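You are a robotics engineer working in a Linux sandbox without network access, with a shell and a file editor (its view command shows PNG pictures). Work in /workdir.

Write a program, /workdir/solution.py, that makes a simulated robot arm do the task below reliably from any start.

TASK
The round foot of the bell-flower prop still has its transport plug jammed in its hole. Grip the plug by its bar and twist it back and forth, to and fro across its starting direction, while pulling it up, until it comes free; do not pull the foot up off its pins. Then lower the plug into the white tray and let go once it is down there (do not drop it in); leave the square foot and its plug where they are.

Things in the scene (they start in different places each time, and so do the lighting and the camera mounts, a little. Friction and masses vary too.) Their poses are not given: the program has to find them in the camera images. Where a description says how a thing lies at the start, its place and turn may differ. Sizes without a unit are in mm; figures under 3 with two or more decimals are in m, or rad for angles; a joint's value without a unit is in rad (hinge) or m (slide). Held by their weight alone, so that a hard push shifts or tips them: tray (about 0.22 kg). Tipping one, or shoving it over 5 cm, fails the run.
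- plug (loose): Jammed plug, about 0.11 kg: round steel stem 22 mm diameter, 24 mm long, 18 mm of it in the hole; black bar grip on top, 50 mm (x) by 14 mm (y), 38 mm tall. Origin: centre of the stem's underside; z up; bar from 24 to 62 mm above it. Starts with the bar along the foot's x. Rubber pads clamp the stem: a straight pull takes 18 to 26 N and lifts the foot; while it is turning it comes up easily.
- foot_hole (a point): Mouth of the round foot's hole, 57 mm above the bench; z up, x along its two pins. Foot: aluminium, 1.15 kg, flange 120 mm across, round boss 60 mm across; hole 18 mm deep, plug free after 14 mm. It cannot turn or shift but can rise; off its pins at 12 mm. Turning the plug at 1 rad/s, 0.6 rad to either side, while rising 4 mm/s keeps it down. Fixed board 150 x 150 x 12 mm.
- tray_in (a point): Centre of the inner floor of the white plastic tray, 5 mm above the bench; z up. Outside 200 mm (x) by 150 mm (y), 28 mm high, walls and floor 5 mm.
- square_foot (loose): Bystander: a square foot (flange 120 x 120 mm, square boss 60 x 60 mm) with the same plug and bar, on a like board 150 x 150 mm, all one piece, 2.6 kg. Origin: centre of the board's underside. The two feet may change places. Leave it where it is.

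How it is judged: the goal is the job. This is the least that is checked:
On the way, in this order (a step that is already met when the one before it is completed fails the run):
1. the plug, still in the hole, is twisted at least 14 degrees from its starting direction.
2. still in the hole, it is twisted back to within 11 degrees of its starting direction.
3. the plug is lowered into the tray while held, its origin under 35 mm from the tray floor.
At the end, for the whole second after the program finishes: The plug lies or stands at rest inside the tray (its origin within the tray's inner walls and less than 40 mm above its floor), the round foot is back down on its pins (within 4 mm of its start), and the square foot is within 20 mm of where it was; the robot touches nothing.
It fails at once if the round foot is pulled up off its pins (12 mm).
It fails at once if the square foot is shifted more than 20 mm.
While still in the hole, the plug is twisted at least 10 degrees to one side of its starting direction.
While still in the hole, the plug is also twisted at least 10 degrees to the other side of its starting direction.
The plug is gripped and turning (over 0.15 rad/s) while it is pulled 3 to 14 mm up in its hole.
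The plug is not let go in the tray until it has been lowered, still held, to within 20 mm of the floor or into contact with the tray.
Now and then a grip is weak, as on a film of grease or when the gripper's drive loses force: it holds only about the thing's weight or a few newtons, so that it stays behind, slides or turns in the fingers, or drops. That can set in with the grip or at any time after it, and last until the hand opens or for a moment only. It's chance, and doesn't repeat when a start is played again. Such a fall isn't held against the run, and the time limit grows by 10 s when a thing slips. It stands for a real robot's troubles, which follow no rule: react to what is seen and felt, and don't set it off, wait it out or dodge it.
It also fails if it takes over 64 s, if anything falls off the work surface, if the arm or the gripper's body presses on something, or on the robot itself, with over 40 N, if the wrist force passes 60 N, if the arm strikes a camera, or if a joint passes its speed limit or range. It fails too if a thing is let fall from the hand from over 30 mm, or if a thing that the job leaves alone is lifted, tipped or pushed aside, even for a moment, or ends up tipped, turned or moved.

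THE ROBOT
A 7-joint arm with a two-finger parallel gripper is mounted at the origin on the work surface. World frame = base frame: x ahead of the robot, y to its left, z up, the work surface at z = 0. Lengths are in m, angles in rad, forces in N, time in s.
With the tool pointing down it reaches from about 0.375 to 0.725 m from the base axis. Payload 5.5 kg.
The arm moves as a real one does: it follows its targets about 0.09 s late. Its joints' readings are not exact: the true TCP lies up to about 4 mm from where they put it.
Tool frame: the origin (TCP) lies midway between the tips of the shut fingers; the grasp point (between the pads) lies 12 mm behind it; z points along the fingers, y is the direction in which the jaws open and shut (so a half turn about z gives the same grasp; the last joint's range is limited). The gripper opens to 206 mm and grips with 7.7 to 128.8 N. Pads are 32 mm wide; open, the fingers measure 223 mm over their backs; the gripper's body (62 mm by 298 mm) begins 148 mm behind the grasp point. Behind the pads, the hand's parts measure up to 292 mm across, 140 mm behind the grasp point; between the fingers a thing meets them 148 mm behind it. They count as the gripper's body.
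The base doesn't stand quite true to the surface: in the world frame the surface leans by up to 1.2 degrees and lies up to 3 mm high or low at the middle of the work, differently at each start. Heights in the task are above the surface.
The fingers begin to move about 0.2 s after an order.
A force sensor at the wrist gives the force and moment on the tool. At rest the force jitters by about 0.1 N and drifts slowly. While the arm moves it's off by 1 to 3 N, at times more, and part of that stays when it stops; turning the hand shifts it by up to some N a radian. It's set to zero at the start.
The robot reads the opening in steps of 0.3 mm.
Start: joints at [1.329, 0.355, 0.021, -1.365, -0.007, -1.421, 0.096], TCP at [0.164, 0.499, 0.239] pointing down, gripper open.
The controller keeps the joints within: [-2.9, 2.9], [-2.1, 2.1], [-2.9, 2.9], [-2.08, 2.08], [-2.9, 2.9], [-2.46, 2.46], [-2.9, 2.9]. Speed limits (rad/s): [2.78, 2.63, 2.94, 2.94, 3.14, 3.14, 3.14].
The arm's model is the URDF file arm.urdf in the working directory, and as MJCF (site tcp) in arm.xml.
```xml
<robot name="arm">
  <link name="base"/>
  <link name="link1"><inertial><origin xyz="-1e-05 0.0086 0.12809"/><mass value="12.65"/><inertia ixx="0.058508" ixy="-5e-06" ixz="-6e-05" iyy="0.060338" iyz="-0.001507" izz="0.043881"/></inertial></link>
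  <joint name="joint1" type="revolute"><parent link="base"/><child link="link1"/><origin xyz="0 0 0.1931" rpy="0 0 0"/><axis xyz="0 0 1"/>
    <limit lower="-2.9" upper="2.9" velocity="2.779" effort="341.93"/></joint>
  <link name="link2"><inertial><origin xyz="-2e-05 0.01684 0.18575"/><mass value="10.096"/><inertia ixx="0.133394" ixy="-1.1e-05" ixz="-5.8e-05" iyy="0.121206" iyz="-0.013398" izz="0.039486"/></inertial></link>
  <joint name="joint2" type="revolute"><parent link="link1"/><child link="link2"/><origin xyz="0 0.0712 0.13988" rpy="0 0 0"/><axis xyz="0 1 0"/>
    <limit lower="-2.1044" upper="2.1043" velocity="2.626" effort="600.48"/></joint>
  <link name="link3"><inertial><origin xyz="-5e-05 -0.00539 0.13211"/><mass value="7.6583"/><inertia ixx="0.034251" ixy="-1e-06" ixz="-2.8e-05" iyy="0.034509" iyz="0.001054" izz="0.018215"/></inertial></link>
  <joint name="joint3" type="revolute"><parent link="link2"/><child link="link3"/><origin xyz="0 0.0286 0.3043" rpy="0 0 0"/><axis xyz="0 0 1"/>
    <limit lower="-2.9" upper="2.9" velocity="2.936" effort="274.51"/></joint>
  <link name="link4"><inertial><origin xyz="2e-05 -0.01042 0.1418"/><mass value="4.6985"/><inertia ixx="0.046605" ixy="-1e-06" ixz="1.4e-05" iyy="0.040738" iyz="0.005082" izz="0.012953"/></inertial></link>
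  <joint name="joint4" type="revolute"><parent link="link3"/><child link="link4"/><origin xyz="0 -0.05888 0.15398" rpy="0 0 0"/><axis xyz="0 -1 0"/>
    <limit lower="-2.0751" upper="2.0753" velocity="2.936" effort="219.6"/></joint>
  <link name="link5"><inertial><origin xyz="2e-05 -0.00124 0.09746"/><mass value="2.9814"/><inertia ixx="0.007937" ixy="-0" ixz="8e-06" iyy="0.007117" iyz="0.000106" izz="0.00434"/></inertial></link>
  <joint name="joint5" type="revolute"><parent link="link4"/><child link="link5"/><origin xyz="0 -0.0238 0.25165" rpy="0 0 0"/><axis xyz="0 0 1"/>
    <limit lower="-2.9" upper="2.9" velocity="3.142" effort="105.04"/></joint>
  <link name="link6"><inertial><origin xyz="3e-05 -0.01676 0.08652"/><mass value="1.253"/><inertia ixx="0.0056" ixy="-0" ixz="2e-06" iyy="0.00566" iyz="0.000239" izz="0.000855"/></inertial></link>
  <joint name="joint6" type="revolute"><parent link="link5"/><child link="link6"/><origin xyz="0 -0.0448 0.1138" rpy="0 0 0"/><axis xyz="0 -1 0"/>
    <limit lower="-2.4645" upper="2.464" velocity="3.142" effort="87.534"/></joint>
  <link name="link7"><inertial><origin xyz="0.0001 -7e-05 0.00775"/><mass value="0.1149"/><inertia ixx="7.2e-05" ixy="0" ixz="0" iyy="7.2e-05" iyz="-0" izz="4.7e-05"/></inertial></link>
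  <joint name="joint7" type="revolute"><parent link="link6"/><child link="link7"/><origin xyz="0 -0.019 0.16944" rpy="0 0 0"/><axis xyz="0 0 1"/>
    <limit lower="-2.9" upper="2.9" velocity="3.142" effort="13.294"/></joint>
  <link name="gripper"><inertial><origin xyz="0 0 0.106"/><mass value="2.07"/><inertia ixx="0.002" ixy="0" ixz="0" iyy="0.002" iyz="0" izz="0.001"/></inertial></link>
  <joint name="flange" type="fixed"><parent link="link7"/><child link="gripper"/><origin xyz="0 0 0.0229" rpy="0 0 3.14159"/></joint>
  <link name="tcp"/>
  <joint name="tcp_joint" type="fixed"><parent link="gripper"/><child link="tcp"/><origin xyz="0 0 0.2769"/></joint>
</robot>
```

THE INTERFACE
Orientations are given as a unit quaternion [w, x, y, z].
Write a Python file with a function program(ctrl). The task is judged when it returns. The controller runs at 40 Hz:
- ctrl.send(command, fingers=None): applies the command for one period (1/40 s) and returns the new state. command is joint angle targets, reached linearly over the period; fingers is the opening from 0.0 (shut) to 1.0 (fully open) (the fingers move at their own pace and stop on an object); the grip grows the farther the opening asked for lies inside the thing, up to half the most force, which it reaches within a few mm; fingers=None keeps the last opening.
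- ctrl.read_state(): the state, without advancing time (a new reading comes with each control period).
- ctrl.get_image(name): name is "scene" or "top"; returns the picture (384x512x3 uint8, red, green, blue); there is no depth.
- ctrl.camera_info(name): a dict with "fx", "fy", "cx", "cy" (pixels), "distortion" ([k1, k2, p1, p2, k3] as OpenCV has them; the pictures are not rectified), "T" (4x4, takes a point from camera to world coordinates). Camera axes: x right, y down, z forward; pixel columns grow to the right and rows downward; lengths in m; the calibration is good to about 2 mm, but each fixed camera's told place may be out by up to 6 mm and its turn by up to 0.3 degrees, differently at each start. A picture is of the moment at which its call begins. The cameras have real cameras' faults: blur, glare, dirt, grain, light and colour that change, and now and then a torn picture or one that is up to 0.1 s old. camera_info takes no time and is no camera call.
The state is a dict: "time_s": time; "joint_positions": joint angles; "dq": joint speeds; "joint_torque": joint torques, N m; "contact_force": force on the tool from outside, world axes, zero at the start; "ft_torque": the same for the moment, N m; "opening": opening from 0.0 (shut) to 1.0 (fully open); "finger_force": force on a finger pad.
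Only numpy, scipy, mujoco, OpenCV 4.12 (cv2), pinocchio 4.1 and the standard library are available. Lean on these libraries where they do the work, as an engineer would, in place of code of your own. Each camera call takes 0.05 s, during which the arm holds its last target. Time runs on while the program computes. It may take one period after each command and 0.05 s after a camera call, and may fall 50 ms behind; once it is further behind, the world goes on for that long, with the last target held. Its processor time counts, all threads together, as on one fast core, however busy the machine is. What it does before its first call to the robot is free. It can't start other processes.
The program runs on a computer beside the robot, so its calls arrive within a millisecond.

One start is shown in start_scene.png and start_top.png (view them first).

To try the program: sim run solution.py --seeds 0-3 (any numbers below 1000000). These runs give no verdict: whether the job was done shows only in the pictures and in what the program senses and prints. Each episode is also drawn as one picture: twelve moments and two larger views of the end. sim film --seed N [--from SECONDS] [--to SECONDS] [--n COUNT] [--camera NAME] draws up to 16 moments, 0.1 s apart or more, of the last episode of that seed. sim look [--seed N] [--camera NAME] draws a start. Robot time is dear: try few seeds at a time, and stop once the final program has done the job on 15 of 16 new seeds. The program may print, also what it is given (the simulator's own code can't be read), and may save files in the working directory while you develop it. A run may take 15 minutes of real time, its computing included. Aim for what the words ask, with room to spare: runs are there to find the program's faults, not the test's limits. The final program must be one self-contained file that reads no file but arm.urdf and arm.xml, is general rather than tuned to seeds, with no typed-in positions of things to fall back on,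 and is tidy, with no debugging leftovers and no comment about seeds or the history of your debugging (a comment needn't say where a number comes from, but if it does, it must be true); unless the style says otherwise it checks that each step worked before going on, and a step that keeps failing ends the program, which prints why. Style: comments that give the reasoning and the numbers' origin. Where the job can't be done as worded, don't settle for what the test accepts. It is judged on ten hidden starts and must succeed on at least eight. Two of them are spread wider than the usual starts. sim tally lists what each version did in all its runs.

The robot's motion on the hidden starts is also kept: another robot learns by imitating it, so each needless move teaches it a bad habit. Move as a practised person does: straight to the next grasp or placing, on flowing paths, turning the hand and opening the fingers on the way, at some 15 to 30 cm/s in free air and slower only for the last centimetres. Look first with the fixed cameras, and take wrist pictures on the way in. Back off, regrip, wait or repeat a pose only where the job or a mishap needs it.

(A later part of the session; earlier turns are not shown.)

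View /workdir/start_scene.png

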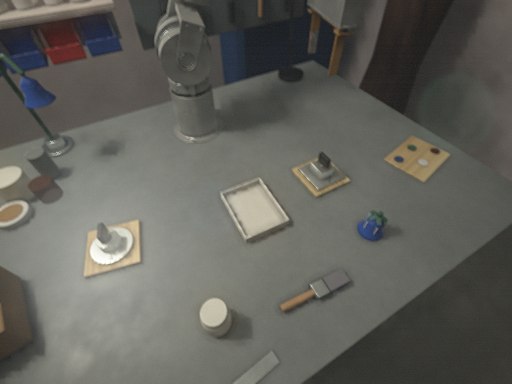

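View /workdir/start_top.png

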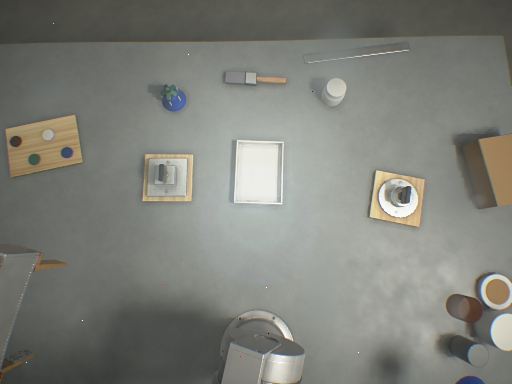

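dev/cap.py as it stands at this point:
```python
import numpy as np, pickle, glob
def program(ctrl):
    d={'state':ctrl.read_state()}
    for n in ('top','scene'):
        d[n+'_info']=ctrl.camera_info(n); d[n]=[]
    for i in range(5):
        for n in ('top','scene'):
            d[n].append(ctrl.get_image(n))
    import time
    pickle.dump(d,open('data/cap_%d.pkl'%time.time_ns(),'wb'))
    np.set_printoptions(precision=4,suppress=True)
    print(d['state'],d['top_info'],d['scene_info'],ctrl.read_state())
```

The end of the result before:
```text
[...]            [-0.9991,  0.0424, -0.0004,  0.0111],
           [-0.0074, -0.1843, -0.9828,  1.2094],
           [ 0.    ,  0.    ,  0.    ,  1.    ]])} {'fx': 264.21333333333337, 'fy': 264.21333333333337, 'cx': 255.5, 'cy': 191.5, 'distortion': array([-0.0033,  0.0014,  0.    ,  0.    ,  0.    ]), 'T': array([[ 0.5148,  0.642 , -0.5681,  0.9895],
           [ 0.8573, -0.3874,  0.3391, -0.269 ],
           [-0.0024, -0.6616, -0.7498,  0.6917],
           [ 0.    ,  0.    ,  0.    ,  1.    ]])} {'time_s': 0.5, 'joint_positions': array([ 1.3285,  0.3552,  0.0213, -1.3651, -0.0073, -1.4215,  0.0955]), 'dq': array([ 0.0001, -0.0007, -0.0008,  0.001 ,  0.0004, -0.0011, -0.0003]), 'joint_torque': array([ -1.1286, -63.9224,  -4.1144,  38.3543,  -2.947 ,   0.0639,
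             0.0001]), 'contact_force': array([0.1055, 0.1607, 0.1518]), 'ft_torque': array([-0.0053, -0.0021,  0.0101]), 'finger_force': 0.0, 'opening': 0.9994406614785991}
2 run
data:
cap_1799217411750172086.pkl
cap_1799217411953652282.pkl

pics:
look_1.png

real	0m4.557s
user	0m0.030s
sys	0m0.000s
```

```bash
cd /workdir; sim run dev/cap.py --seeds 2-11 | grep -c ran; mkdir -p dev/out; i=0; for f in $(ls data/cap_*.pkl); do mv $f data/s$i.pkl; i=$((i+1)); done
cat > dev/mont.py <<'E'
import pickle,cv2,numpy as np
D=[pickle.load(open(f'data/s{i}.pkl','rb')) for i in range(12)]
for n in ('top','scene'):
    ims=[d[n][0][...,::-1] for d in D]
    cv2.imwrite(f'dev/out/{n}.png',np.vstack([np.hstack(ims[r*3:r*3+3]) for r in range(4)]))
E
python3 dev/mont.py
```

View /workdir/dev/out/top.png

View /workdir/dev/out/scene.png

```text
10
```

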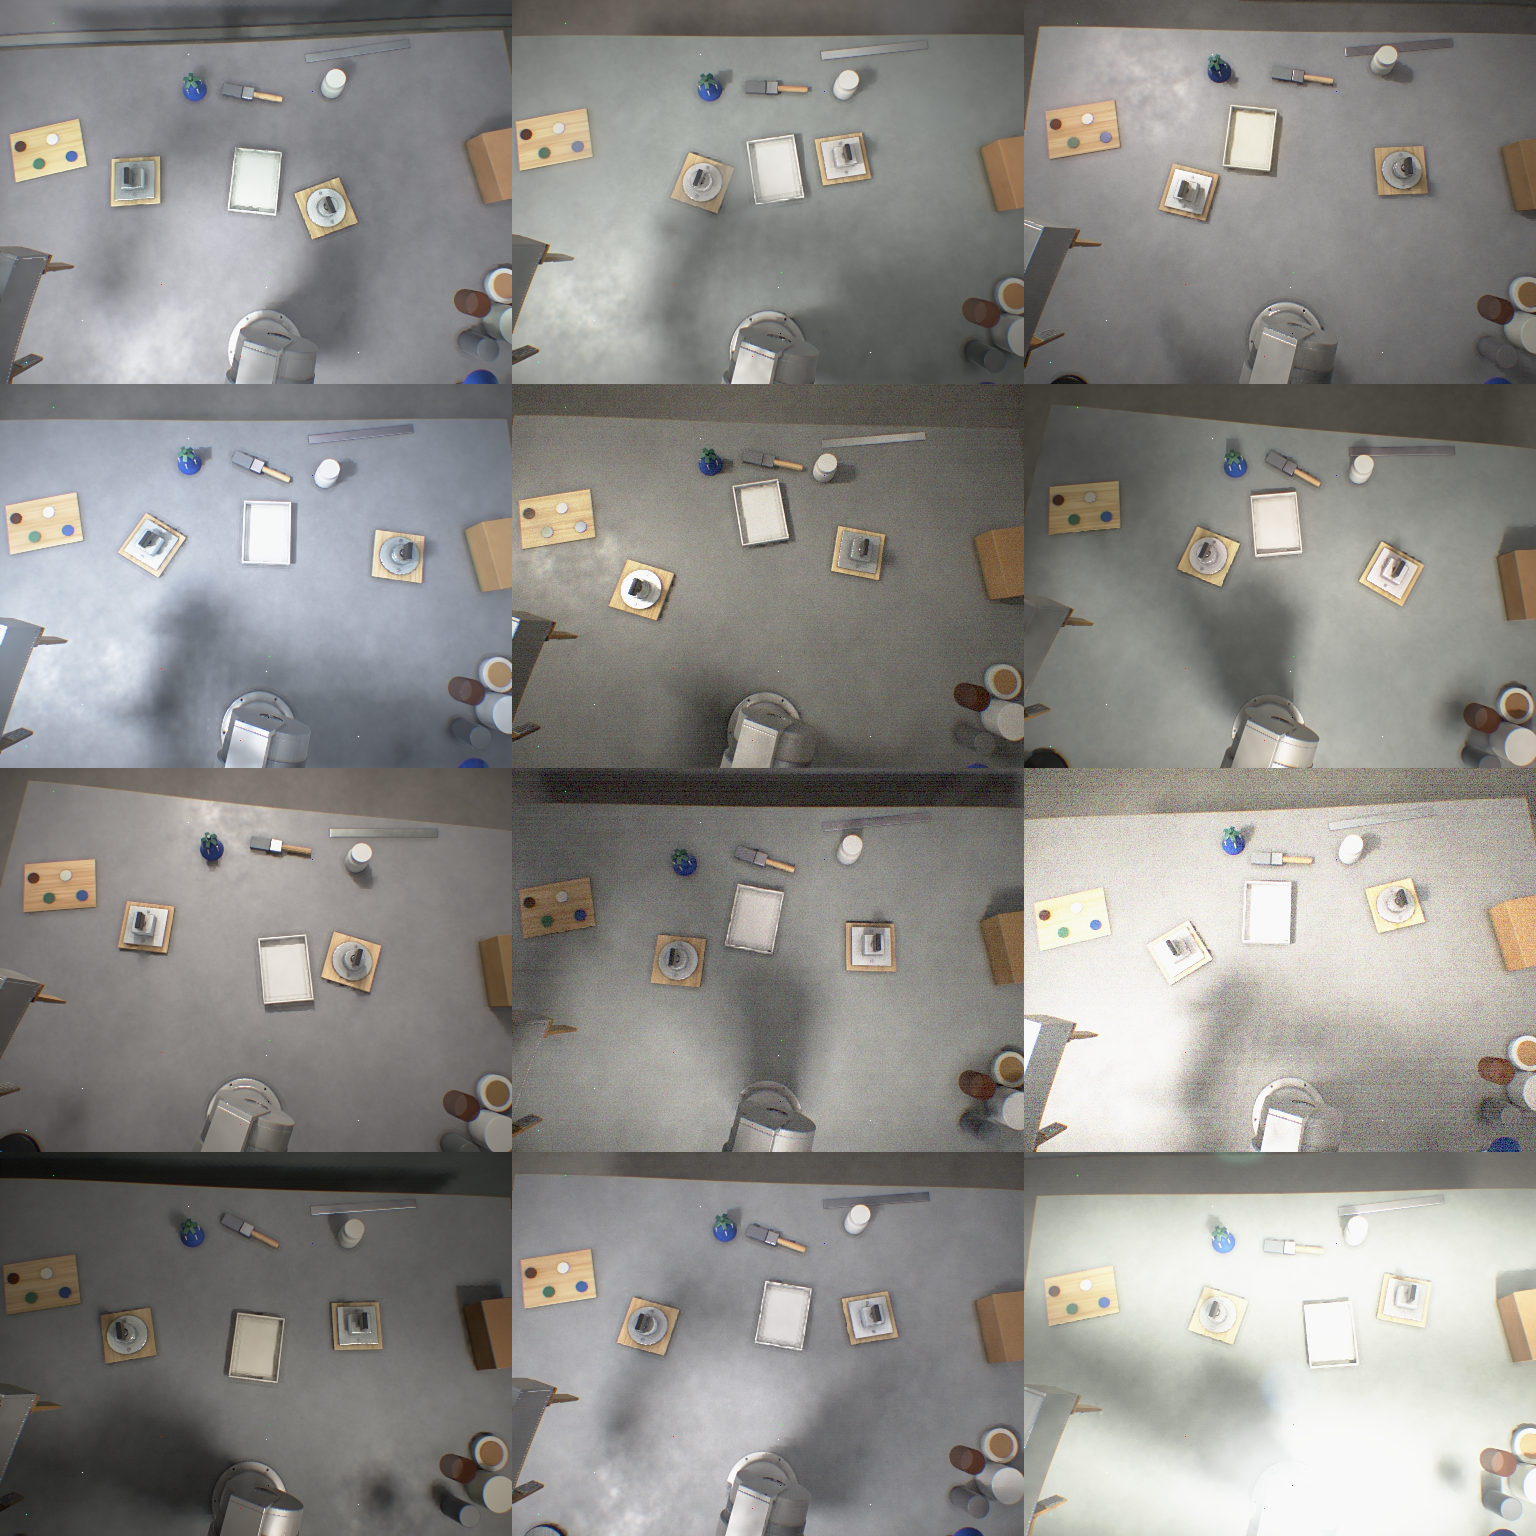

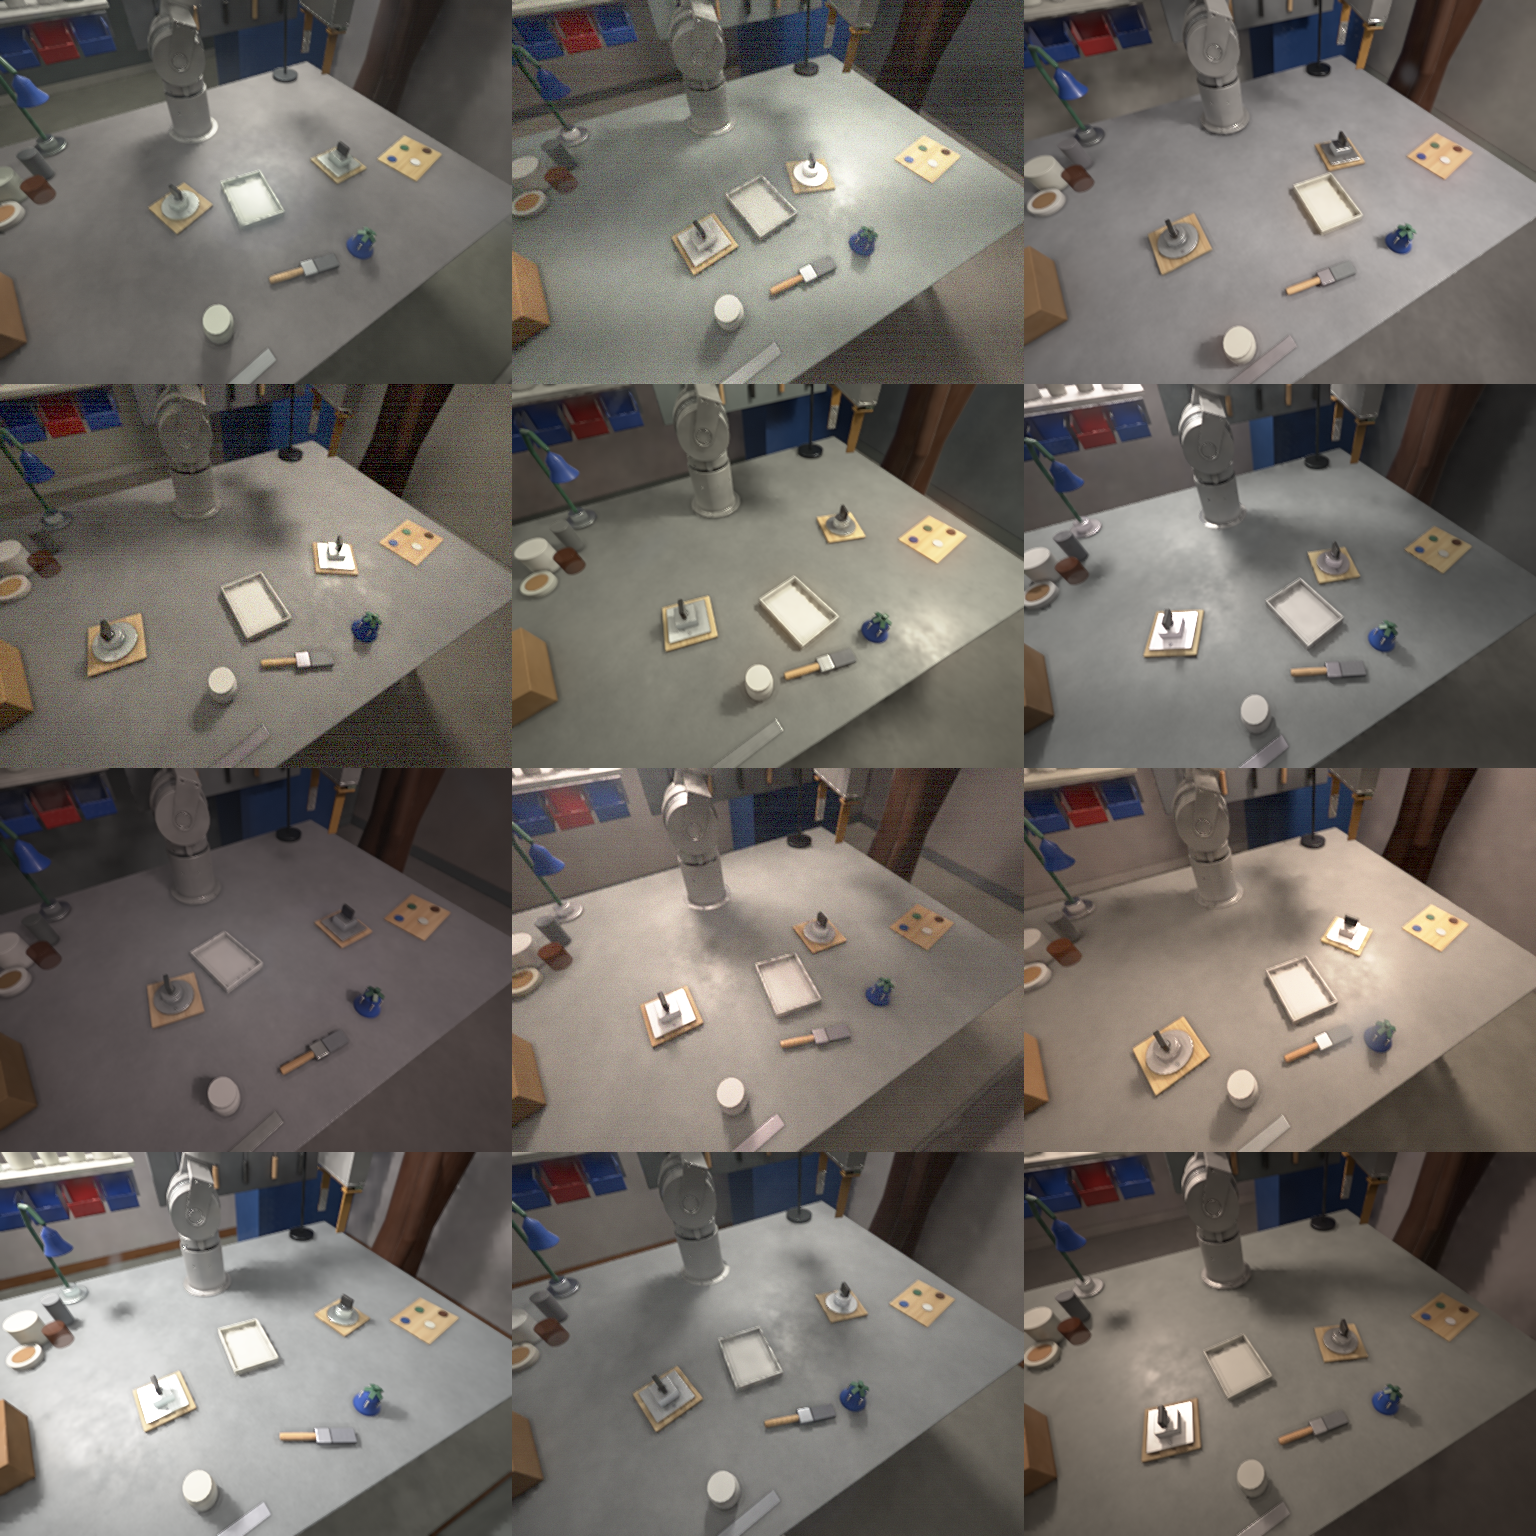

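```bash
cd /workdir; cat > dev/rect.py <<'E'
import pickle,cv2,numpy as np
def proj(info,P):
    T=np.linalg.inv(info['T']);K=np.array([[info['fx'],0,info['cx']],[0,info['fy'],info['cy']],[0,0,1]])
    return cv2.projectPoints(P.reshape(-1,3),cv2.Rodrigues(T[:3,:3])[0],T[:3,3],K,np.array(info['distortion']))[0].reshape(P.shape[:-1]+(2,))
rows=[]
for i in (0,4,6,8,9,11):
    d=pickle.load(open(f'data/s{i}.pkl','rb'));r=[]
    print(i,d['top_info']['T'][:3,3],[round(float(x.mean()),1) for x in d['top']],[round(float(x.mean()),1) for x in d['scene']])
    X,Y=np.meshgrid(np.arange(.8,.3,-.0015),np.arange(.6,-.6,-.0015),indexing='ij')
    for n in ('top','scene'):
        uv=proj(d[n+'_info'],np.dstack([X,Y,0*X+.012])).astype('f4')
        r.append(cv2.remap(np.median(d[n],0).astype('u1')[...,::-1].copy(),uv[...,0],uv[...,1],cv2.INTER_CUBIC))
    rows.append(np.hstack(r))
cv2.imwrite('dev/out/rect.png',np.vstack(rows))
E
python3 dev/rect.py
```

View /workdir/dev/out/rect.png

```text
0 [0.29908835 0.0110614  1.20944091] [142.6, 142.6, 142.6, 142.6, 142.6] [99.1, 99.0, 102.7, 99.3, 103.0]
4 [0.28624983 0.00989425 1.21001423] [113.3, 113.2, 113.2, 113.0, 113.1] [108.4, 110.0, 108.3, 108.3, 108.4]
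6 [ 0.26473087 -0.01900834  1.1888492 ] [127.1, 149.1, 127.1, 126.5, 127.2] [71.5, 73.4, 71.6, 70.3, 69.3]
8 [0.30573948 0.0176961  1.21266646] [191.6, 194.9, 191.5, 194.2, 189.2] [119.2, 119.2, 119.3, 117.5, 119.2]
9 [0.31940177 0.02020168 1.2028751 ] [84.0, 94.2, 83.5, 81.6, 89.7] [141.8, 141.8, 141.8, 143.1, 141.8]
11 [0.27660766 0.0095589  1.21202435] [205.5, 205.2, 207.1, 207.5, 207.0] [84.3, 84.3, 84.3, 86.5, 85.9]
```

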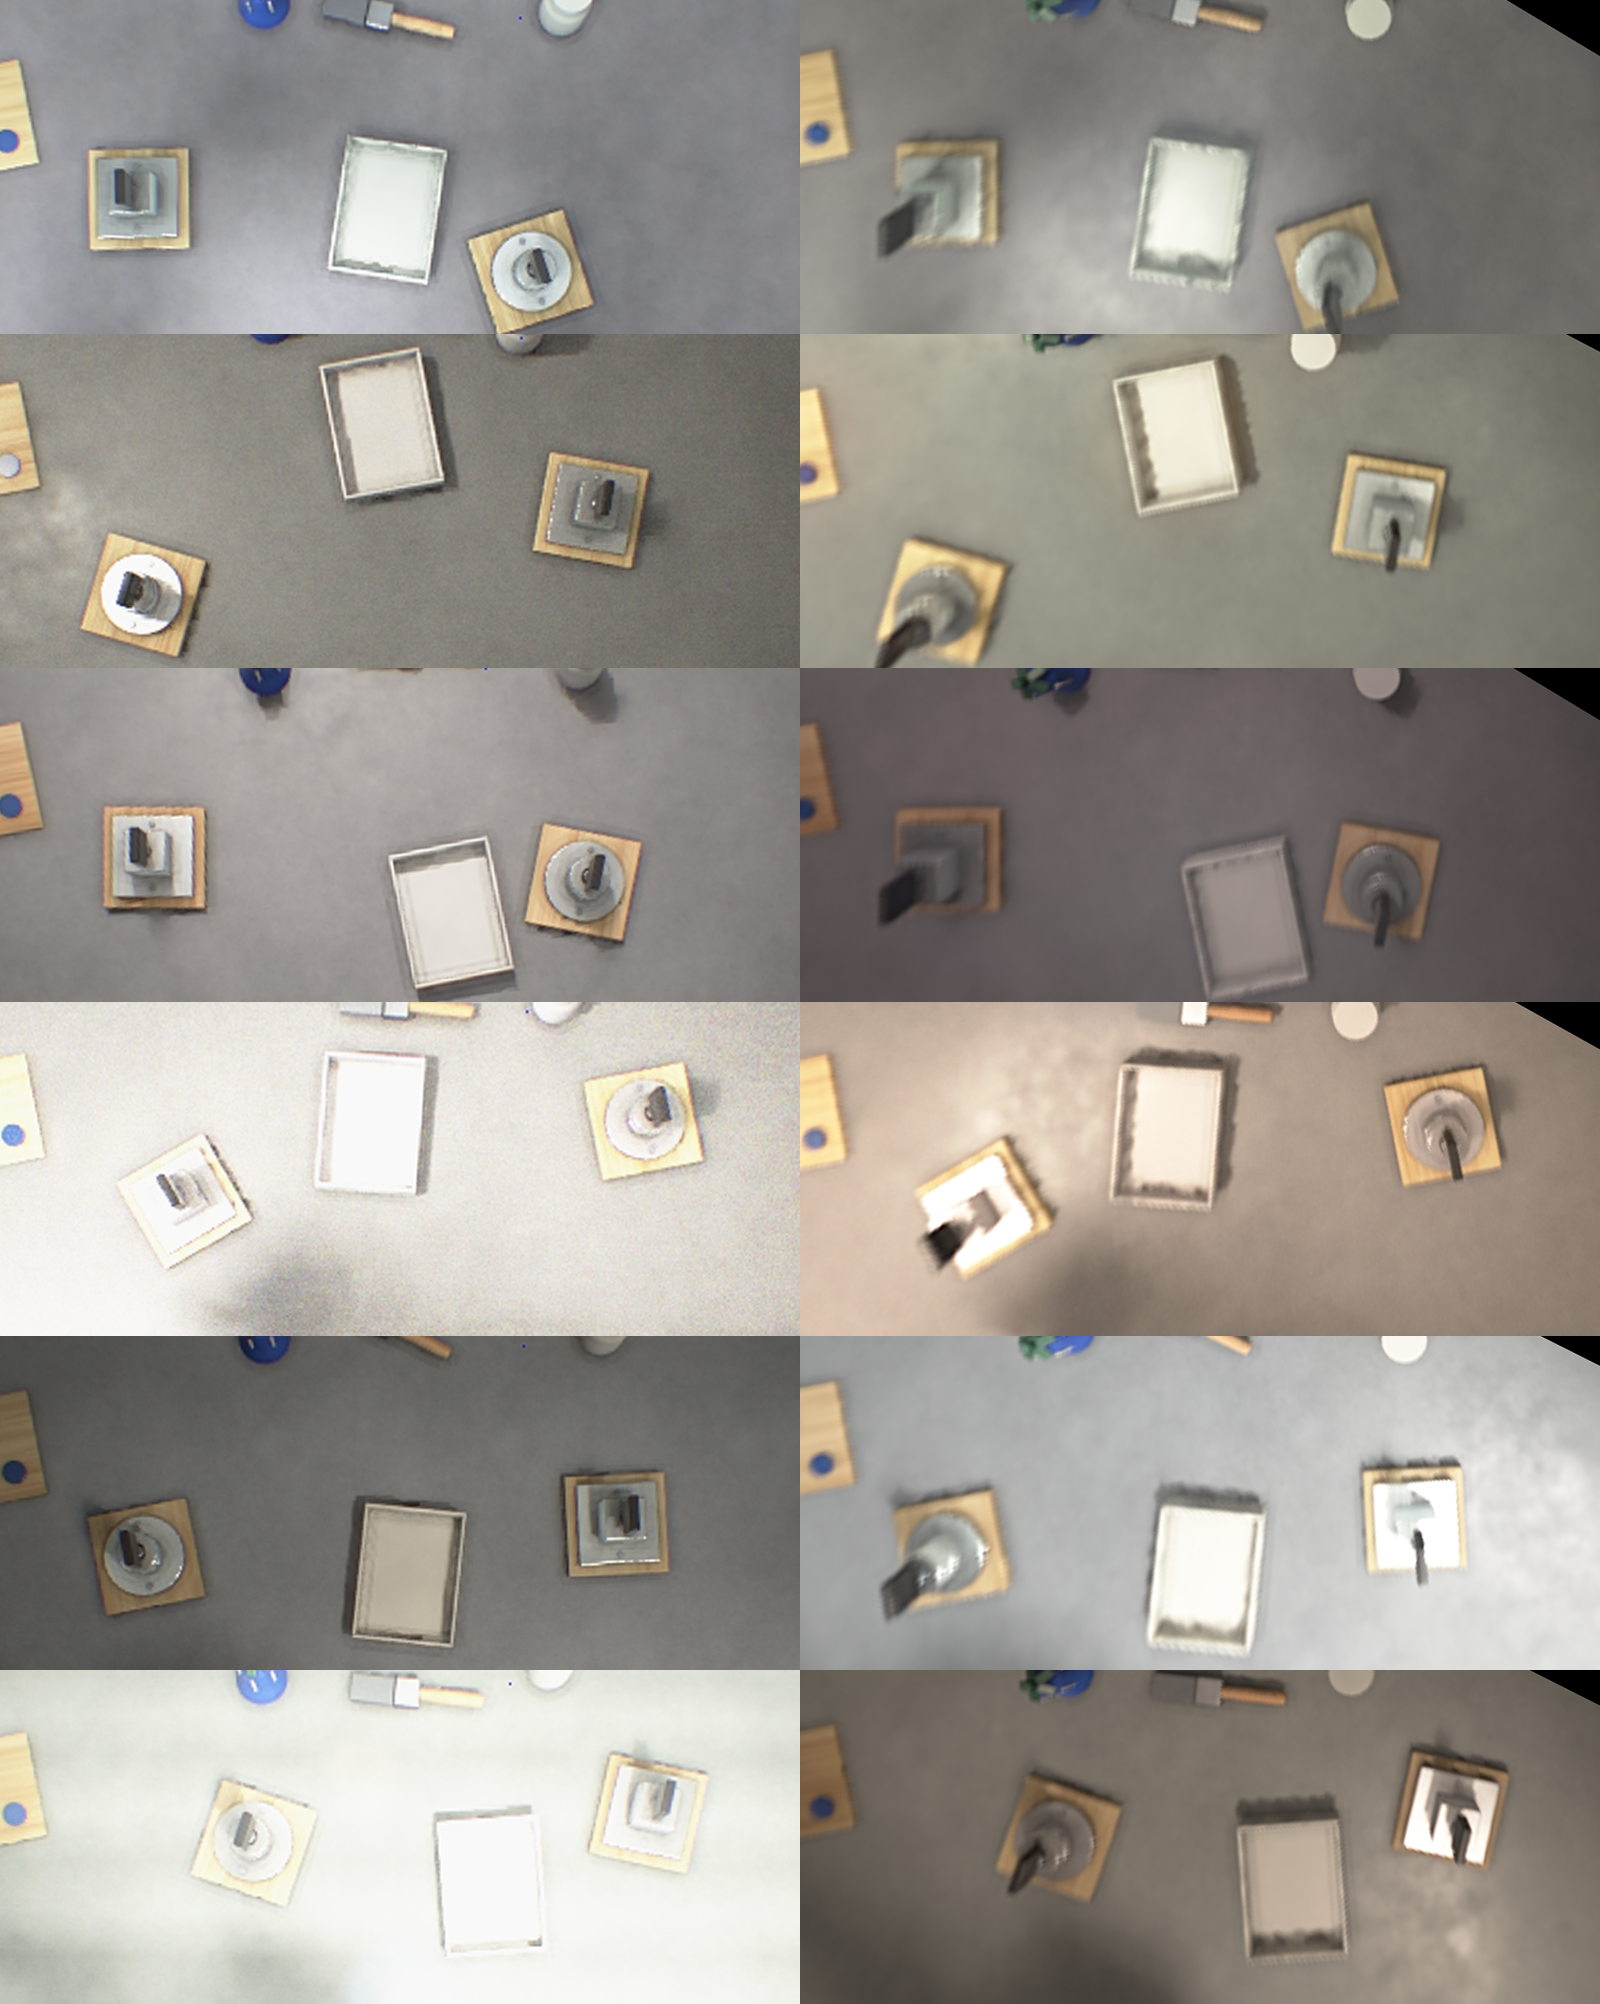

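```bash
cd /workdir; cat > dev/zoom.py <<'E'
import pickle,cv2,numpy as np
L=[(0,'top',325,207),(0,'top',135,181),(0,'scene',180,205),(0,'scene',338,160),(4,'top',130,205),(4,'top',346,168),(4,'scene',328,140),(4,'scene',177,235),(9,'top',129,183),(9,'top',356,173),(9,'scene',341,163),(9,'scene',163,246)]
ims=[]
for i,n,u,v in L:
    d=pickle.load(open(f'data/s{i}.pkl','rb'))
    im=np.median(d[n],0).astype('u1')[v-40:v+40,u-40:u+40,::-1]
    ims.append(cv2.resize(im,None,fx=5,fy=5,interpolation=cv2.INTER_CUBIC))
cv2.imwrite('dev/out/zoom.png',np.vstack([np.hstack(ims[r*4:r*4+4]) for r in range(3)]))
E
python3 dev/zoom.py
```

View /workdir/dev/out/zoom.png

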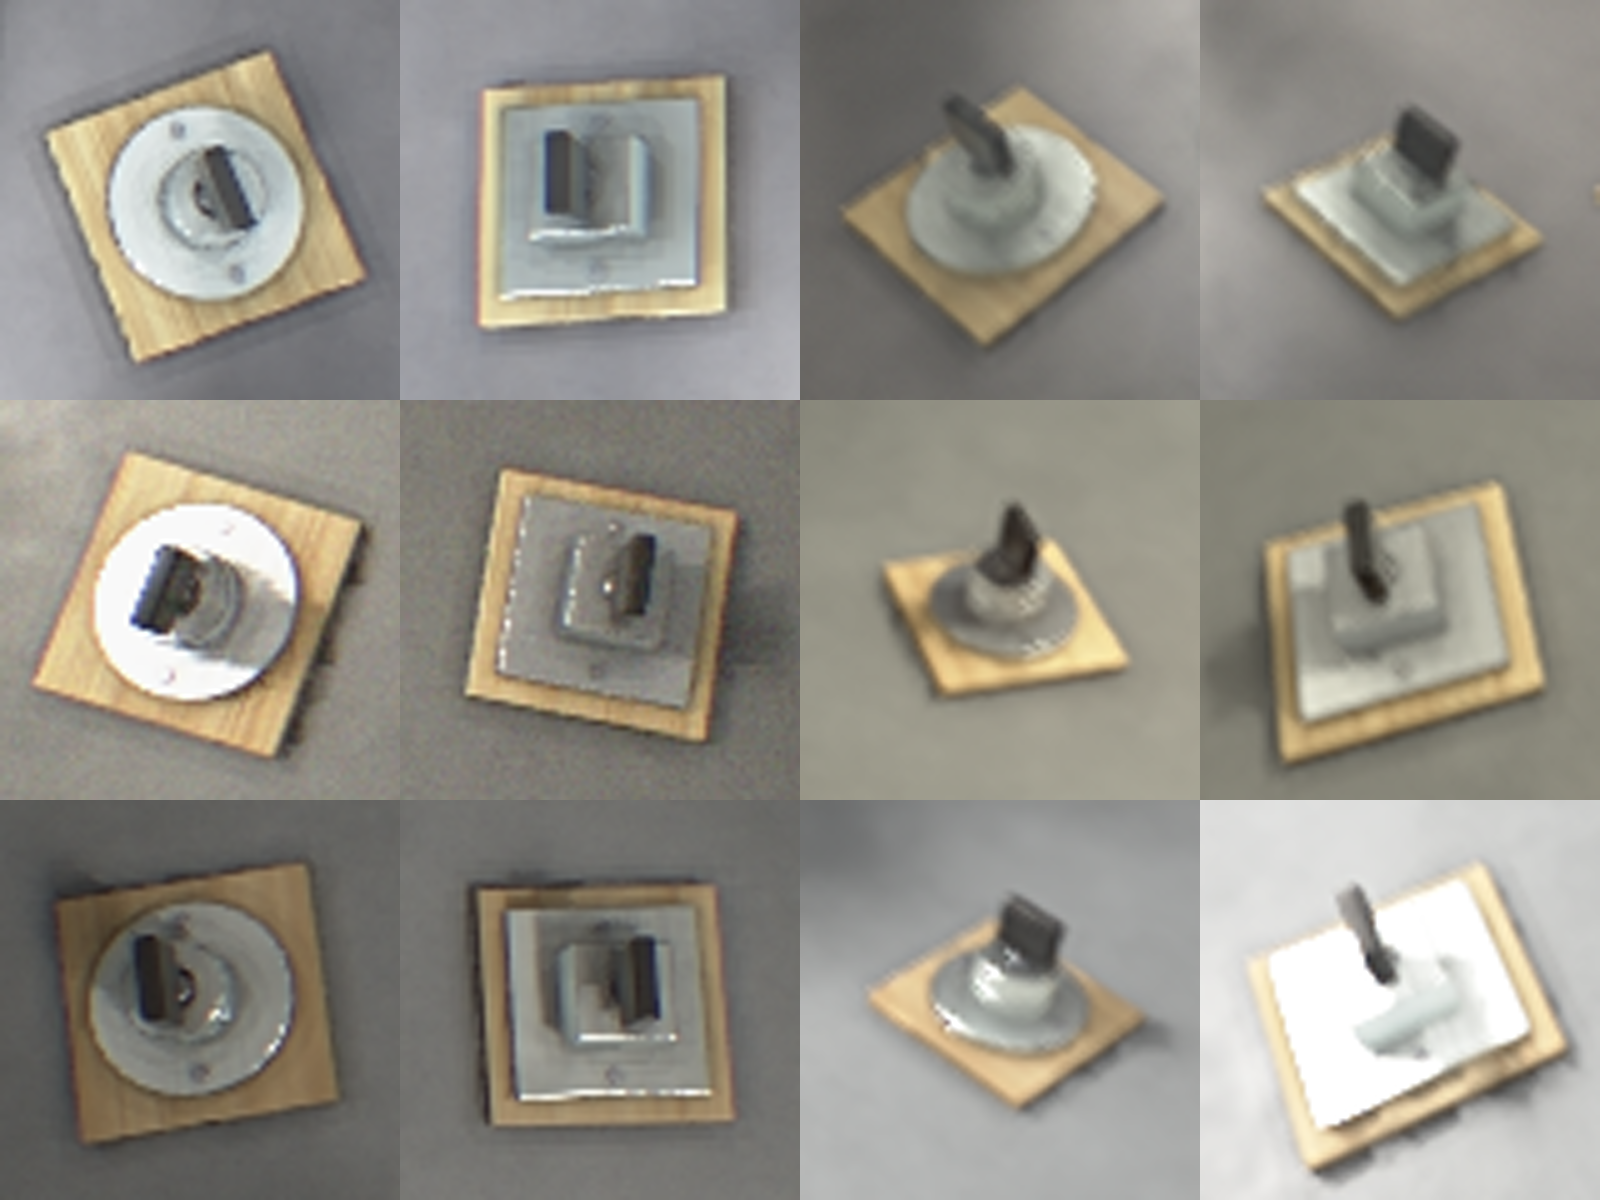

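```bash
cd /workdir; cat > dev/vis.py <<'E'
import cv2
import numpy as np
from scipy.optimize import least_squares, minimize
from scipy.spatial.transform import Rotation
cv2.setNumThreads(1)

class Failure(Exception):
    pass

# ---- Sizes from the task description (m) ----
BOARD, BOARD_H = 0.150, 0.012
FLANGE, BOSS, MOUTH_H = 0.120, 0.060, 0.057
FLANGE_TOP = 0.020
HOLE_DEPTH = 0.018
STEM_D, STEM_H = 0.022, 0.024
BAR_L, BAR_W, PLUG_H = 0.050, 0.014, 0.062
SEAT_H = MOUTH_H - HOLE_DEPTH
TRAY_L, TRAY_W, TRAY_H, TRAY_WALL = 0.200, 0.150, 0.028, 0.005
CAMERAS = ("top", "scene")

def rot_z(angle):
    c, s = np.cos(angle), np.sin(angle)
    return np.array([[c, -s, 0.0], [s, c, 0.0], [0.0, 0.0, 1.0]])

def wrap(angle, period):
    return (angle + period / 2) % period - period / 2

def box(length, width, z0, z1):
    return np.array([[x * length / 2, y * width / 2, z] for x in (-1, 1) for y in (-1, 1) for z in (z0, z1)])

def cylinder(diameter, z0, z1):
    return np.array([[diameter / 2 * np.cos(a), diameter / 2 * np.sin(a), z]
                     for a in np.arange(20) * np.pi / 10 for z in (z0, z1)])

BAR = box(BAR_L, BAR_W, STEM_H, PLUG_H)
STEM = cylinder(STEM_D, 0.0, STEM_H)
SEATED_BAR = BAR + [0, 0, SEAT_H]
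def foot_models(FLANGE_TOP):
  return {
    "round": [(box(BOARD, BOARD, 0, BOARD_H), 1), (cylinder(FLANGE, BOARD_H, FLANGE_TOP), 2), (cylinder(BOSS, FLANGE_TOP, MOUTH_H), 2), (SEATED_BAR, 3)],
    "square": [(box(BOARD, BOARD, 0, BOARD_H), 1), (box(FLANGE, FLANGE, BOARD_H, FLANGE_TOP), 2), (box(BOSS, BOSS, FLANGE_TOP, MOUTH_H), 2), (SEATED_BAR, 3)]}
FOOT_MODELS=foot_models(FLANGE_TOP)
INNER_L, INNER_W = TRAY_L - 2 * TRAY_WALL, TRAY_W - 2 * TRAY_WALL
TRAY_MODEL = [(box(TRAY_L, TRAY_W, 0, TRAY_H), 1), (box(TRAY_L, TRAY_W, TRAY_H, TRAY_H), 2), (box(INNER_L, INNER_W, TRAY_H, TRAY_H), 3),
              (box(INNER_L-.02, INNER_W-.02, TRAY_H, TRAY_H), 4)]

class View:
    def __init__(self, info, frames):
        self.info = info
        self.R, self.origin = np.array(info["T"])[:3, :3], np.array(info["T"])[:3, 3]
        f = np.array(frames, np.float32)
        gain = f.mean((1, 2), keepdims=True)
        f *= np.median(gain, axis=0) / gain
        self.rgb = rgb = (f.sum(0) - f.max(0) - f.min(0)) / (len(f) - 2)
        smooth = cv2.GaussianBlur(rgb, (0, 0), 0.7)
        total = smooth.sum(2) + 30
        self.light = np.log(rgb.sum(2) + 30)
        self.warmth = (smooth[..., 0] - smooth[..., 2]) / total

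    def project(self, points):
        p = (points - self.origin) @ self.R
        xy = p[..., :2] / p[..., 2:]
        r2 = np.minimum((xy * xy).sum(-1, keepdims=True), 1.5)
        k1, k2, _, _, k3 = self.info["distortion"]
        i = self.info
        return xy * (1 + r2 * (k1 + r2 * (k2 + r2 * k3))) * [i["fx"], i["fy"]] + [i["cx"], i["cy"]]

    def plan(self, images, grid, height):
        uv = self.project(np.dstack([grid, np.full(grid.shape[:2], height)])).astype(np.float32)
        return [cv2.remap(image, uv, None, cv2.INTER_LINEAR, borderMode=cv2.BORDER_REPLICATE) for image in images]

class Patch:
    FINE = 4
    def __init__(self, view, outline):
        self.view = view
        uv = view.project(outline)
        self.lo = np.clip(np.floor(uv.min(0)).astype(int), 0, [504, 376])
        hi = np.clip(np.ceil(uv.max(0)).astype(int), self.lo + 8, [512, 384])
        self.size = hi - self.lo
        self.window = np.s_[self.lo[1]:hi[1], self.lo[0]:hi[0]]

    def draw(self, model, R, origin):
        canvas = np.zeros(self.size[::-1] * self.FINE, np.uint8)
        for points, label in model:
            uv = (self.view.project(points @ R.T + origin) - self.lo + 0.5) * self.FINE - 0.5
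            cv2.fillConvexPoly(canvas, cv2.convexHull(np.round(uv * 16).astype(np.int32)), label, shift=4)
        return canvas

    def cover(self, canvas, label):
        mask = cv2.resize(cv2.compare(canvas, label, cv2.CMP_EQ), tuple(self.size), interpolation=cv2.INTER_AREA)
        return cv2.GaussianBlur(mask.astype(np.float32), (3, 3), 0.7).ravel() / 255

def correlation(a, b):
    a, b = a - a.mean(), b - b.mean()
    return float(a @ b / np.sqrt((a @ a) * (b @ b) + 1e-12))

def climb(score, start, steps, evaluations=70):
    start, steps = np.array(start, float), np.array(steps, float)
    n = len(start)
    result = minimize(lambda u: -score(start + u * steps), np.zeros(n), method="Nelder-Mead",
                      options=dict(initial_simplex=np.vstack([np.zeros(n), np.eye(n)]), xatol=0.05, fatol=1e-3, maxfev=evaluations))
    return start + result.x * steps, -result.fun

CELL = 0.004
GRID = np.dstack(np.meshgrid(np.arange(0.05, 0.92, CELL), np.arange(-0.80, 0.80, CELL), indexing="ij"))
RADIUS = np.linalg.norm(GRID, axis=2)
IN_REACH = (RADIUS > 0.28) & (RADIUS < 0.80) & (GRID[..., 0] > 0.15)

def stencil(yaw, half):
    r = np.arange(-half, half + 1) * CELL
    x, y = np.meshgrid(r, r, indexing="ij")
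    return np.abs(x * np.cos(yaw) + y * np.sin(yaw)), np.abs(y * np.cos(yaw) - x * np.sin(yaw))

def mean_kernel(mask):
    return (mask / mask.sum()).astype(np.float32)

def board_kernel(yaw):
    u, v = stencil(yaw, 32)
    edge = np.maximum(u, v) - BOARD / 2
    return mean_kernel((edge < 0) & (edge > -0.014)) - 0.5 * mean_kernel((edge > 0.003) & (edge < 0.018)) - 0.5 * mean_kernel(np.hypot(u, v) < FLANGE / 2 - 0.005)

def tray_kernels(yaw):
    u, v = stencil(yaw, 36)
    u, v = u - TRAY_L / 2, v - TRAY_W / 2
    edge = np.maximum(u, v)
    rim = mean_kernel(np.abs(edge + 0.003) < 0.006) * np.where(u > v, 1, -1).astype(np.float32)
    return rim * np.float32(np.cos(2 * yaw)), rim * np.float32(np.sin(2 * yaw)), mean_kernel(edge < 0) - mean_kernel((edge > 0.003) & (edge < 0.018))

BOARD_YAWS = np.radians(np.arange(-45, 45, 7.5))
TRAY_YAWS = np.radians(np.arange(-90, 90, 7.5))
BOARD_KERNELS = [board_kernel(a) for a in BOARD_YAWS]
TRAY_KERNELS = [tray_kernels(a) for a in TRAY_YAWS]

def peaks(scores, yaws, count, allowed):
    scores = np.array(scores)
    best = np.where(allowed, scores.max(0), -np.inf)
    found = []
    for _ in range(count):
        i, j = np.unravel_index(best.argmax(), best.shape)
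        found.append((np.array([*GRID[i, j], yaws[scores[:, i, j].argmax()]]), best[i, j]))
        best[np.linalg.norm(GRID - GRID[i, j], axis=2) < 0.13] = -np.inf
    return found

def local_contrast(image):
    small = cv2.resize(image, None, fx=0.25, fy=0.25, interpolation=cv2.INTER_AREA)
    from scipy.ndimage import median_filter
    return image - cv2.resize(median_filter(small[::2, ::2], 13, mode="nearest"), image.shape[::-1])

def search_boards(views):
    wood = sum(np.tanh(local_contrast(v.plan([v.warmth], GRID, BOARD_H)[0]) / 0.08) for v in views) / len(views)
    return peaks([cv2.filter2D(wood, -1, k) for k in BOARD_KERNELS], BOARD_YAWS, 3, IN_REACH)

def search_tray(views, boards):
    along = across = white = 0
    for view in views:
        light, warmth = view.plan([view.light, view.warmth], GRID, TRAY_H)
        light = cv2.GaussianBlur(light, (0, 0), 0.7)
        gy, gx = cv2.Sobel(light, -1, 1, 0) / 8, cv2.Sobel(light, -1, 0, 1) / 8
        norm = gx * gx + gy * gy + 0.02 ** 2
        along, across = along + (gx * gx - gy * gy) / norm, across + 2 * gx * gy / norm
        white = white + np.tanh(local_contrast(light) / 0.2) - np.tanh(np.maximum(local_contrast(warmth) - 0.04, 0) / 0.05)
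    scores = [(cv2.filter2D(along, -1, a) + cv2.filter2D(across, -1, b) + 0.5 * cv2.filter2D(white, -1, c)) / len(views) for a, b, c in TRAY_KERNELS]
    free = IN_REACH & np.all([np.linalg.norm(GRID - b[:2], axis=2) > 0.13 for b in boards], axis=0)
    return peaks(scores, TRAY_YAWS, 2, free)

def fit_foot(view, pose, shape, models=None):
    models = models or FOOT_MODELS
    patch = Patch(view, box(BOARD + 0.04, BOARD + 0.04, 0, BOARD_H) @ rot_z(pose[2]).T + [*pose[:2], 0])
    warmth = view.warmth[patch.window].ravel()
    warmth = np.clip(warmth, *np.percentile(warmth, [30, 92]))
    return climb(lambda p: correlation(patch.cover(patch.draw(models[shape][:3], rot_z(p[2]), [p[0], p[1], 0]), 1), warmth), pose, [0.004, 0.004, 0.05])

def fit_tray(view, pose):
    patch = Patch(view, box(TRAY_L + 0.04, TRAY_W + 0.04, 0, TRAY_H) @ rot_z(pose[2]).T + [*pose[:2], 0])
    light = view.light[patch.window]
    ridge = np.tanh((cv2.GaussianBlur(light, (0, 0), 0.6) - cv2.GaussianBlur(light, (0, 0), 2.0)) / 0.08).ravel()
    return climb(lambda p: correlation(patch.cover(patch.draw(TRAY_MODEL[1:3], rot_z(p[2]), [p[0], p[1], 0]), 2), ridge), pose, [0.004, 0.004, 0.05])

def bar_darkness(view, pose):
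    patch = Patch(view, cylinder(BOSS + 0.01, MOUTH_H, SEAT_H + PLUG_H) + [*pose[:2], 0])
    return correlation(patch.cover(patch.draw([(SEATED_BAR, 1)], rot_z(pose[2]), [*pose[:2], 0]), 1), -view.light[patch.window].ravel())
E
cat > dev/t1.py <<'E'
import sys,pickle,time; sys.path.insert(0,'dev')
from vis import *
np.set_printoptions(precision=4,suppress=True,linewidth=200)
out=[]
for i in range(12):
    d=pickle.load(open(f'data/s{i}.pkl','rb'));t=time.process_time()
    V=[View(d[n+'_info'],d[n][:3]) for n in CAMERAS];t1=time.process_time()
    B=search_boards(V);t2=time.process_time();T=search_tray(V,[b[0] for b in B[:2]]);t3=time.process_time()
    print(i,'boards',[round(float(b[1]),2) for b in B],'tray',[round(float(b[1]),2) for b in T],np.diff([t,t1,t2,t3]))
    for b,_ in B[:2]:
        F={s:[fit_foot(v,b,s) for v in V] for s in FOOT_MODELS}
        s=max(F,key=lambda s:sum(f[1] for f in F[s]))
        print('  ',s,{k:[round(f[1],2) for f in F[k]] for k in F},F[s][0][0],F[s][1][0]-F[s][0][0],[[round(bar_darkness(v,f[0]+[0,0,a]),2) for a in (0,np.pi/2)] for v,f in zip(V,F[s])],
          [np.argmax([fit_foot(v,f[0],s,foot_models(h))[1] for h in (.014,.016,.018,.02,.022,.024,.027)]).item() for v,f in zip(V,F[s])])
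    t=time.process_time();F=[fit_tray(v,T[0][0]) for v in V];print('   tray',[round(f[1],2) for f in F],F[0][0],F[1][0]-F[0][0],time.process_time()-t)
E
python3 dev/t1.py
```

```text
0 boards [0.72, 0.61, 0.2] tray [1.05, 0.37] [0.0478 0.0869 0.363 ]
   round {'round': [np.float64(0.99), np.float64(0.99)], 'square': [np.float64(0.84), np.float64(0.84)]} [ 0.3927 -0.1958  0.3137] [ 0.0039 -0.0091  0.0043] [[0.83, 0.31], [0.62, 0.2]] [0, 2]
   square {'round': [np.float64(0.83), np.float64(0.91)], 'square': [np.float64(0.98), np.float64(0.96)]} [0.5034 0.3939 0.0137] [ 0.0039 -0.0088 -0.0166] [[0.7, 0.4], [0.8, 0.6]] [0, 2]
   tray [np.float64(0.3), np.float64(0.46)] [ 0.5056  0.0169 -0.1495] [-0.0148 -0.0062 -0.0036] 0.03140760199999981
1 boards [0.63, 0.52, 0.25] tray [1.18, 0.41] [0.043  0.0714 0.368 ]
   square {'round': [np.float64(0.86), np.float64(0.86)], 'square': [np.float64(0.96), np.float64(0.95)]} [ 0.5587 -0.2332  0.1447] [-0.0125 -0.0019  0.0116] [[0.8, 0.39], [0.77, 0.16]] [0, 3]
   round {'round': [np.float64(0.94), np.float64(0.96)], 'square': [np.float64(0.79), np.float64(0.84)]} [ 0.4874  0.2021 -0.3437] [-0.0189  0.0056 -0.0148] [[0.72, 0.36], [0.55, 0.26]] [0, 6]
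   tray [np.float64(0.44), np.float64(0.44)] [ 0.5237 -0.0208  0.1428] [-0.0129  0.0009  0.0037] 0.030278382000000104
2 boards [0.78, 0.64, 0.26] tray [1.24, 0.46] [0.0395 0.0722 0.3572]
   round {'round': [np.float64(0.98), np.float64(0.96)], 'square': [np.float64(0.79), np.float64(0.78)]} [ 0.5089 -0.3506  0.0542] [ 0.0022  0.0048 -0.0009] [[0.76, 0.26], [0.76, 0.31]] [0, 0]
   square {'round': [np.float64(0.8), np.float64(0.9)], 'square': [np.float64(0.94), np.float64(0.92)]} [ 0.4267  0.3074 -0.2263] [-0.0004  0.0028  0.0165] [[0.63, 0.28], [0.64, 0.51]] [0, 1]
   tray [np.float64(0.45), np.float64(0.47)] [ 0.6033  0.1248 -0.0875] [-0.001   0.0027  0.009 ] 0.025456820000000047
3 boards [0.76, 0.6, 0.21] tray [1.17, 0.4] [0.0404 0.071  0.3493]
   round {'round': [np.float64(0.97), np.float64(0.96)], 'square': [np.float64(0.75), np.float64(0.78)]} [ 0.5004 -0.4385 -0.1583] [ 0.0087 -0.0032  0.0215] [[0.81, 0.48], [0.82, 0.28]] [0, 1]
   square {'round': [np.float64(0.88), np.float64(0.74)], 'square': [np.float64(0.92), np.float64(0.93)]} [ 0.5492  0.3271 -0.5778] [-0.007   0.0023  0.0167] [[0.67, 0.34], [0.62, 0.28]] [0, 6]
   tray [np.float64(0.47), np.float64(0.49)] [ 0.5796 -0.0307 -0.0495] [ 0.0033 -0.0027  0.0086] 0.02682977899999983
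4 boards [0.75, 0.69, 0.21] tray [1.31, 0.44] [0.0393 0.071  0.3466]
   square {'round': [np.float64(0.83), np.float64(0.87)], 'square': [np.float64(0.97), np.float64(0.96)]} [ 0.5373 -0.2872 -0.1756] [-0.0056  0.0047  0.0007] [[0.76, 0.39], [0.77, 0.18]] [0, 1]
   round {'round': [np.float64(0.95), np.float64(0.96)], 'square': [np.float64(0.83), np.float64(0.83)]} [ 0.4093  0.3868 -0.2814] [-0.0145  0.0051  0.0106] [[0.55, 0.26], [0.68, 0.51]] [4, 2]
   tray [np.float64(0.45), np.float64(0.5)] [0.6617 0.0285 0.1872] [-0.0082  0.0024 -0.0014] 0.025385568999999997
5 boards [0.66, 0.6, 0.21] tray [1.24, 0.49] [0.0375 0.0681 0.3353]
   round {'round': [np.float64(0.97), np.float64(0.97)], 'square': [np.float64(0.81), np.float64(0.83)]} [ 0.4964  0.2446 -0.3033] [-0.0083  0.006   0.0066] [[0.81, 0.31], [0.76, 0.41]] [0, 1]
   square {'round': [np.float64(0.82), np.float64(0.78)], 'square': [np.float64(0.92), np.float64(0.95)]} [ 0.4961 -0.3338 -0.4471] [-0.0045 -0.0006  0.0072] [[0.68, 0.23], [0.66, 0.16]] [0, 6]
   tray [np.float64(0.44), np.float64(0.5)] [0.6164 0.0408 0.1833] [0.0003 0.0049 0.0028] 0.024985860000000137
6 boards [0.79, 0.69, 0.24] tray [1.1, 0.46] [0.0389 0.0697 0.3517]
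   round {'round': [np.float64(0.98), np.float64(0.98)], 'square': [np.float64(0.82), np.float64(0.82)]} [ 0.4799 -0.275  -0.1915] [-0.0018  0.0036  0.0053] [[0.77, 0.3], [0.7, 0.41]] [0, 2]
   square {'round': [np.float64(0.81), np.float64(0.91)], 'square': [np.float64(0.97), np.float64(0.95)]} [ 0.5169  0.3696 -0.0027] [-0.0073  0.0126  0.0096] [[0.82, 0.33], [0.84, 0.69]] [1, 2]
   tray [np.float64(0.39), np.float64(0.52)] [ 0.4328 -0.0753  0.1993] [ 0.0007  0.0058 -0.0102] 0.027233330999999694
7 boards [0.78, 0.74, 0.25] tray [1.22, 0.44] [0.0415 0.0711 0.3409]
   square {'round': [np.float64(0.8), np.float64(0.78)], 'square': [np.float64(0.96), np.float64(0.95)]} [ 0.5042 -0.3205 -0.0136] [-0.0009  0.0034  0.0001] [[0.83, 0.24], [0.72, 0.07]] [0, 6]
   round {'round': [np.float64(0.98), np.float64(0.97)], 'square': [np.float64(0.83), np.float64(0.84)]} [ 0.4531  0.2737 -0.0883] [-0.002   0.0062 -0.001 ] [[0.79, 0.34], [0.85, 0.59]] [3, 3]
   tray [np.float64(0.43), np.float64(0.51)] [ 0.584   0.0405 -0.1768] [0.0031 0.0028 0.0021] 0.028386591000000294
8 boards [0.56, 0.28, 0.17] tray [0.99, 0.38] [0.0404 0.0751 0.3631]
   round {'round': [np.float64(0.84), np.float64(0.98)], 'square': [np.float64(0.7), np.float64(0.83)]} [ 0.6241 -0.3671  0.2013] [-0.0122  0.003  -0.005 ] [[0.77, 0.46], [0.83, 0.23]] [0, 2]
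   square {'round': [np.float64(0.44), np.float64(0.66)], 'square': [np.float64(0.53), np.float64(0.83)]} [0.5021 0.3272 0.5623] [-0.0114 -0.0007 -0.0503] [[0.65, 0.36], [0.75, 0.53]] [4, 6]
   tray [np.float64(0.45), np.float64(0.49)] [ 0.6152  0.0464 -0.0725] [-0.0076 -0.0002 -0.006 ] 0.027980680000000646
9 boards [0.67, 0.64, 0.2] tray [1.17, 0.48] [0.0428 0.0711 0.3601]
   round {'round': [np.float64(0.98), np.float64(0.96)], 'square': [np.float64(0.81), np.float64(0.82)]} [0.4703 0.3821 0.1926] [ 0.0066 -0.0023 -0.0051] [[0.72, 0.33], [0.81, 0.6]] [0, 0]
   square {'round': [np.float64(0.81), np.float64(0.81)], 'square': [np.float64(0.96), np.float64(0.96)]} [ 0.5187 -0.3247  0.0493] [ 0.0041  0.0027 -0.0017] [[0.73, 0.38], [0.78, 0.19]] [0, 6]
   tray [np.float64(0.33), np.float64(0.53)] [ 0.4588 -0.0154 -0.1005] [-0.011   0.0012 -0.0022] 0.023280658999999204
10 boards [0.72, 0.72, 0.24] tray [1.18, 0.45] [0.0394 0.0698 0.3331]
   square {'round': [np.float64(0.84), np.float64(0.87)], 'square': [np.float64(0.97), np.float64(0.98)]} [ 0.5215 -0.3241  0.1973] [ 0.0028  0.0035 -0.0016] [[0.85, 0.35], [0.83, 0.2]] [0, 1]
   round {'round': [np.float64(0.98), np.float64(0.98)], 'square': [np.float64(0.82), np.float64(0.86)]} [ 0.4786  0.3713 -0.255 ] [-0.0057  0.0094  0.0081] [[0.7, 0.34], [0.87, 0.61]] [0, 4]
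   tray [np.float64(0.38), np.float64(0.5)] [ 0.5198 -0.0524 -0.147 ] [0.0024 0.006  0.0037] 0.03110855199999918
11 boards [0.5, 0.43, 0.24] tray [0.73, 0.48] [0.0417 0.0735 0.3523]
   square {'round': [np.float64(0.73), np.float64(0.81)], 'square': [np.float64(0.82), np.float64(0.97)]} [ 0.5862 -0.3718 -0.2309] [ 0.0005 -0.0035  0.0117] [[0.83, 0.4], [0.62, 0.04]] [0, 5]
   round {'round': [np.float64(0.81), np.float64(0.96)], 'square': [np.float64(0.65), np.float64(0.78)]} [ 0.5428  0.2207 -0.3347] [ 0.0028 -0.0052 -0.0064] [[0.79, 0.37], [0.81, 0.32]] [0, 1]
   tray [np.float64(0.28), np.float64(0.44)] [ 0.4947 -0.1361  0.0699] [-0.0169 -0.0041  0.0018] 0.03464890400000087
```

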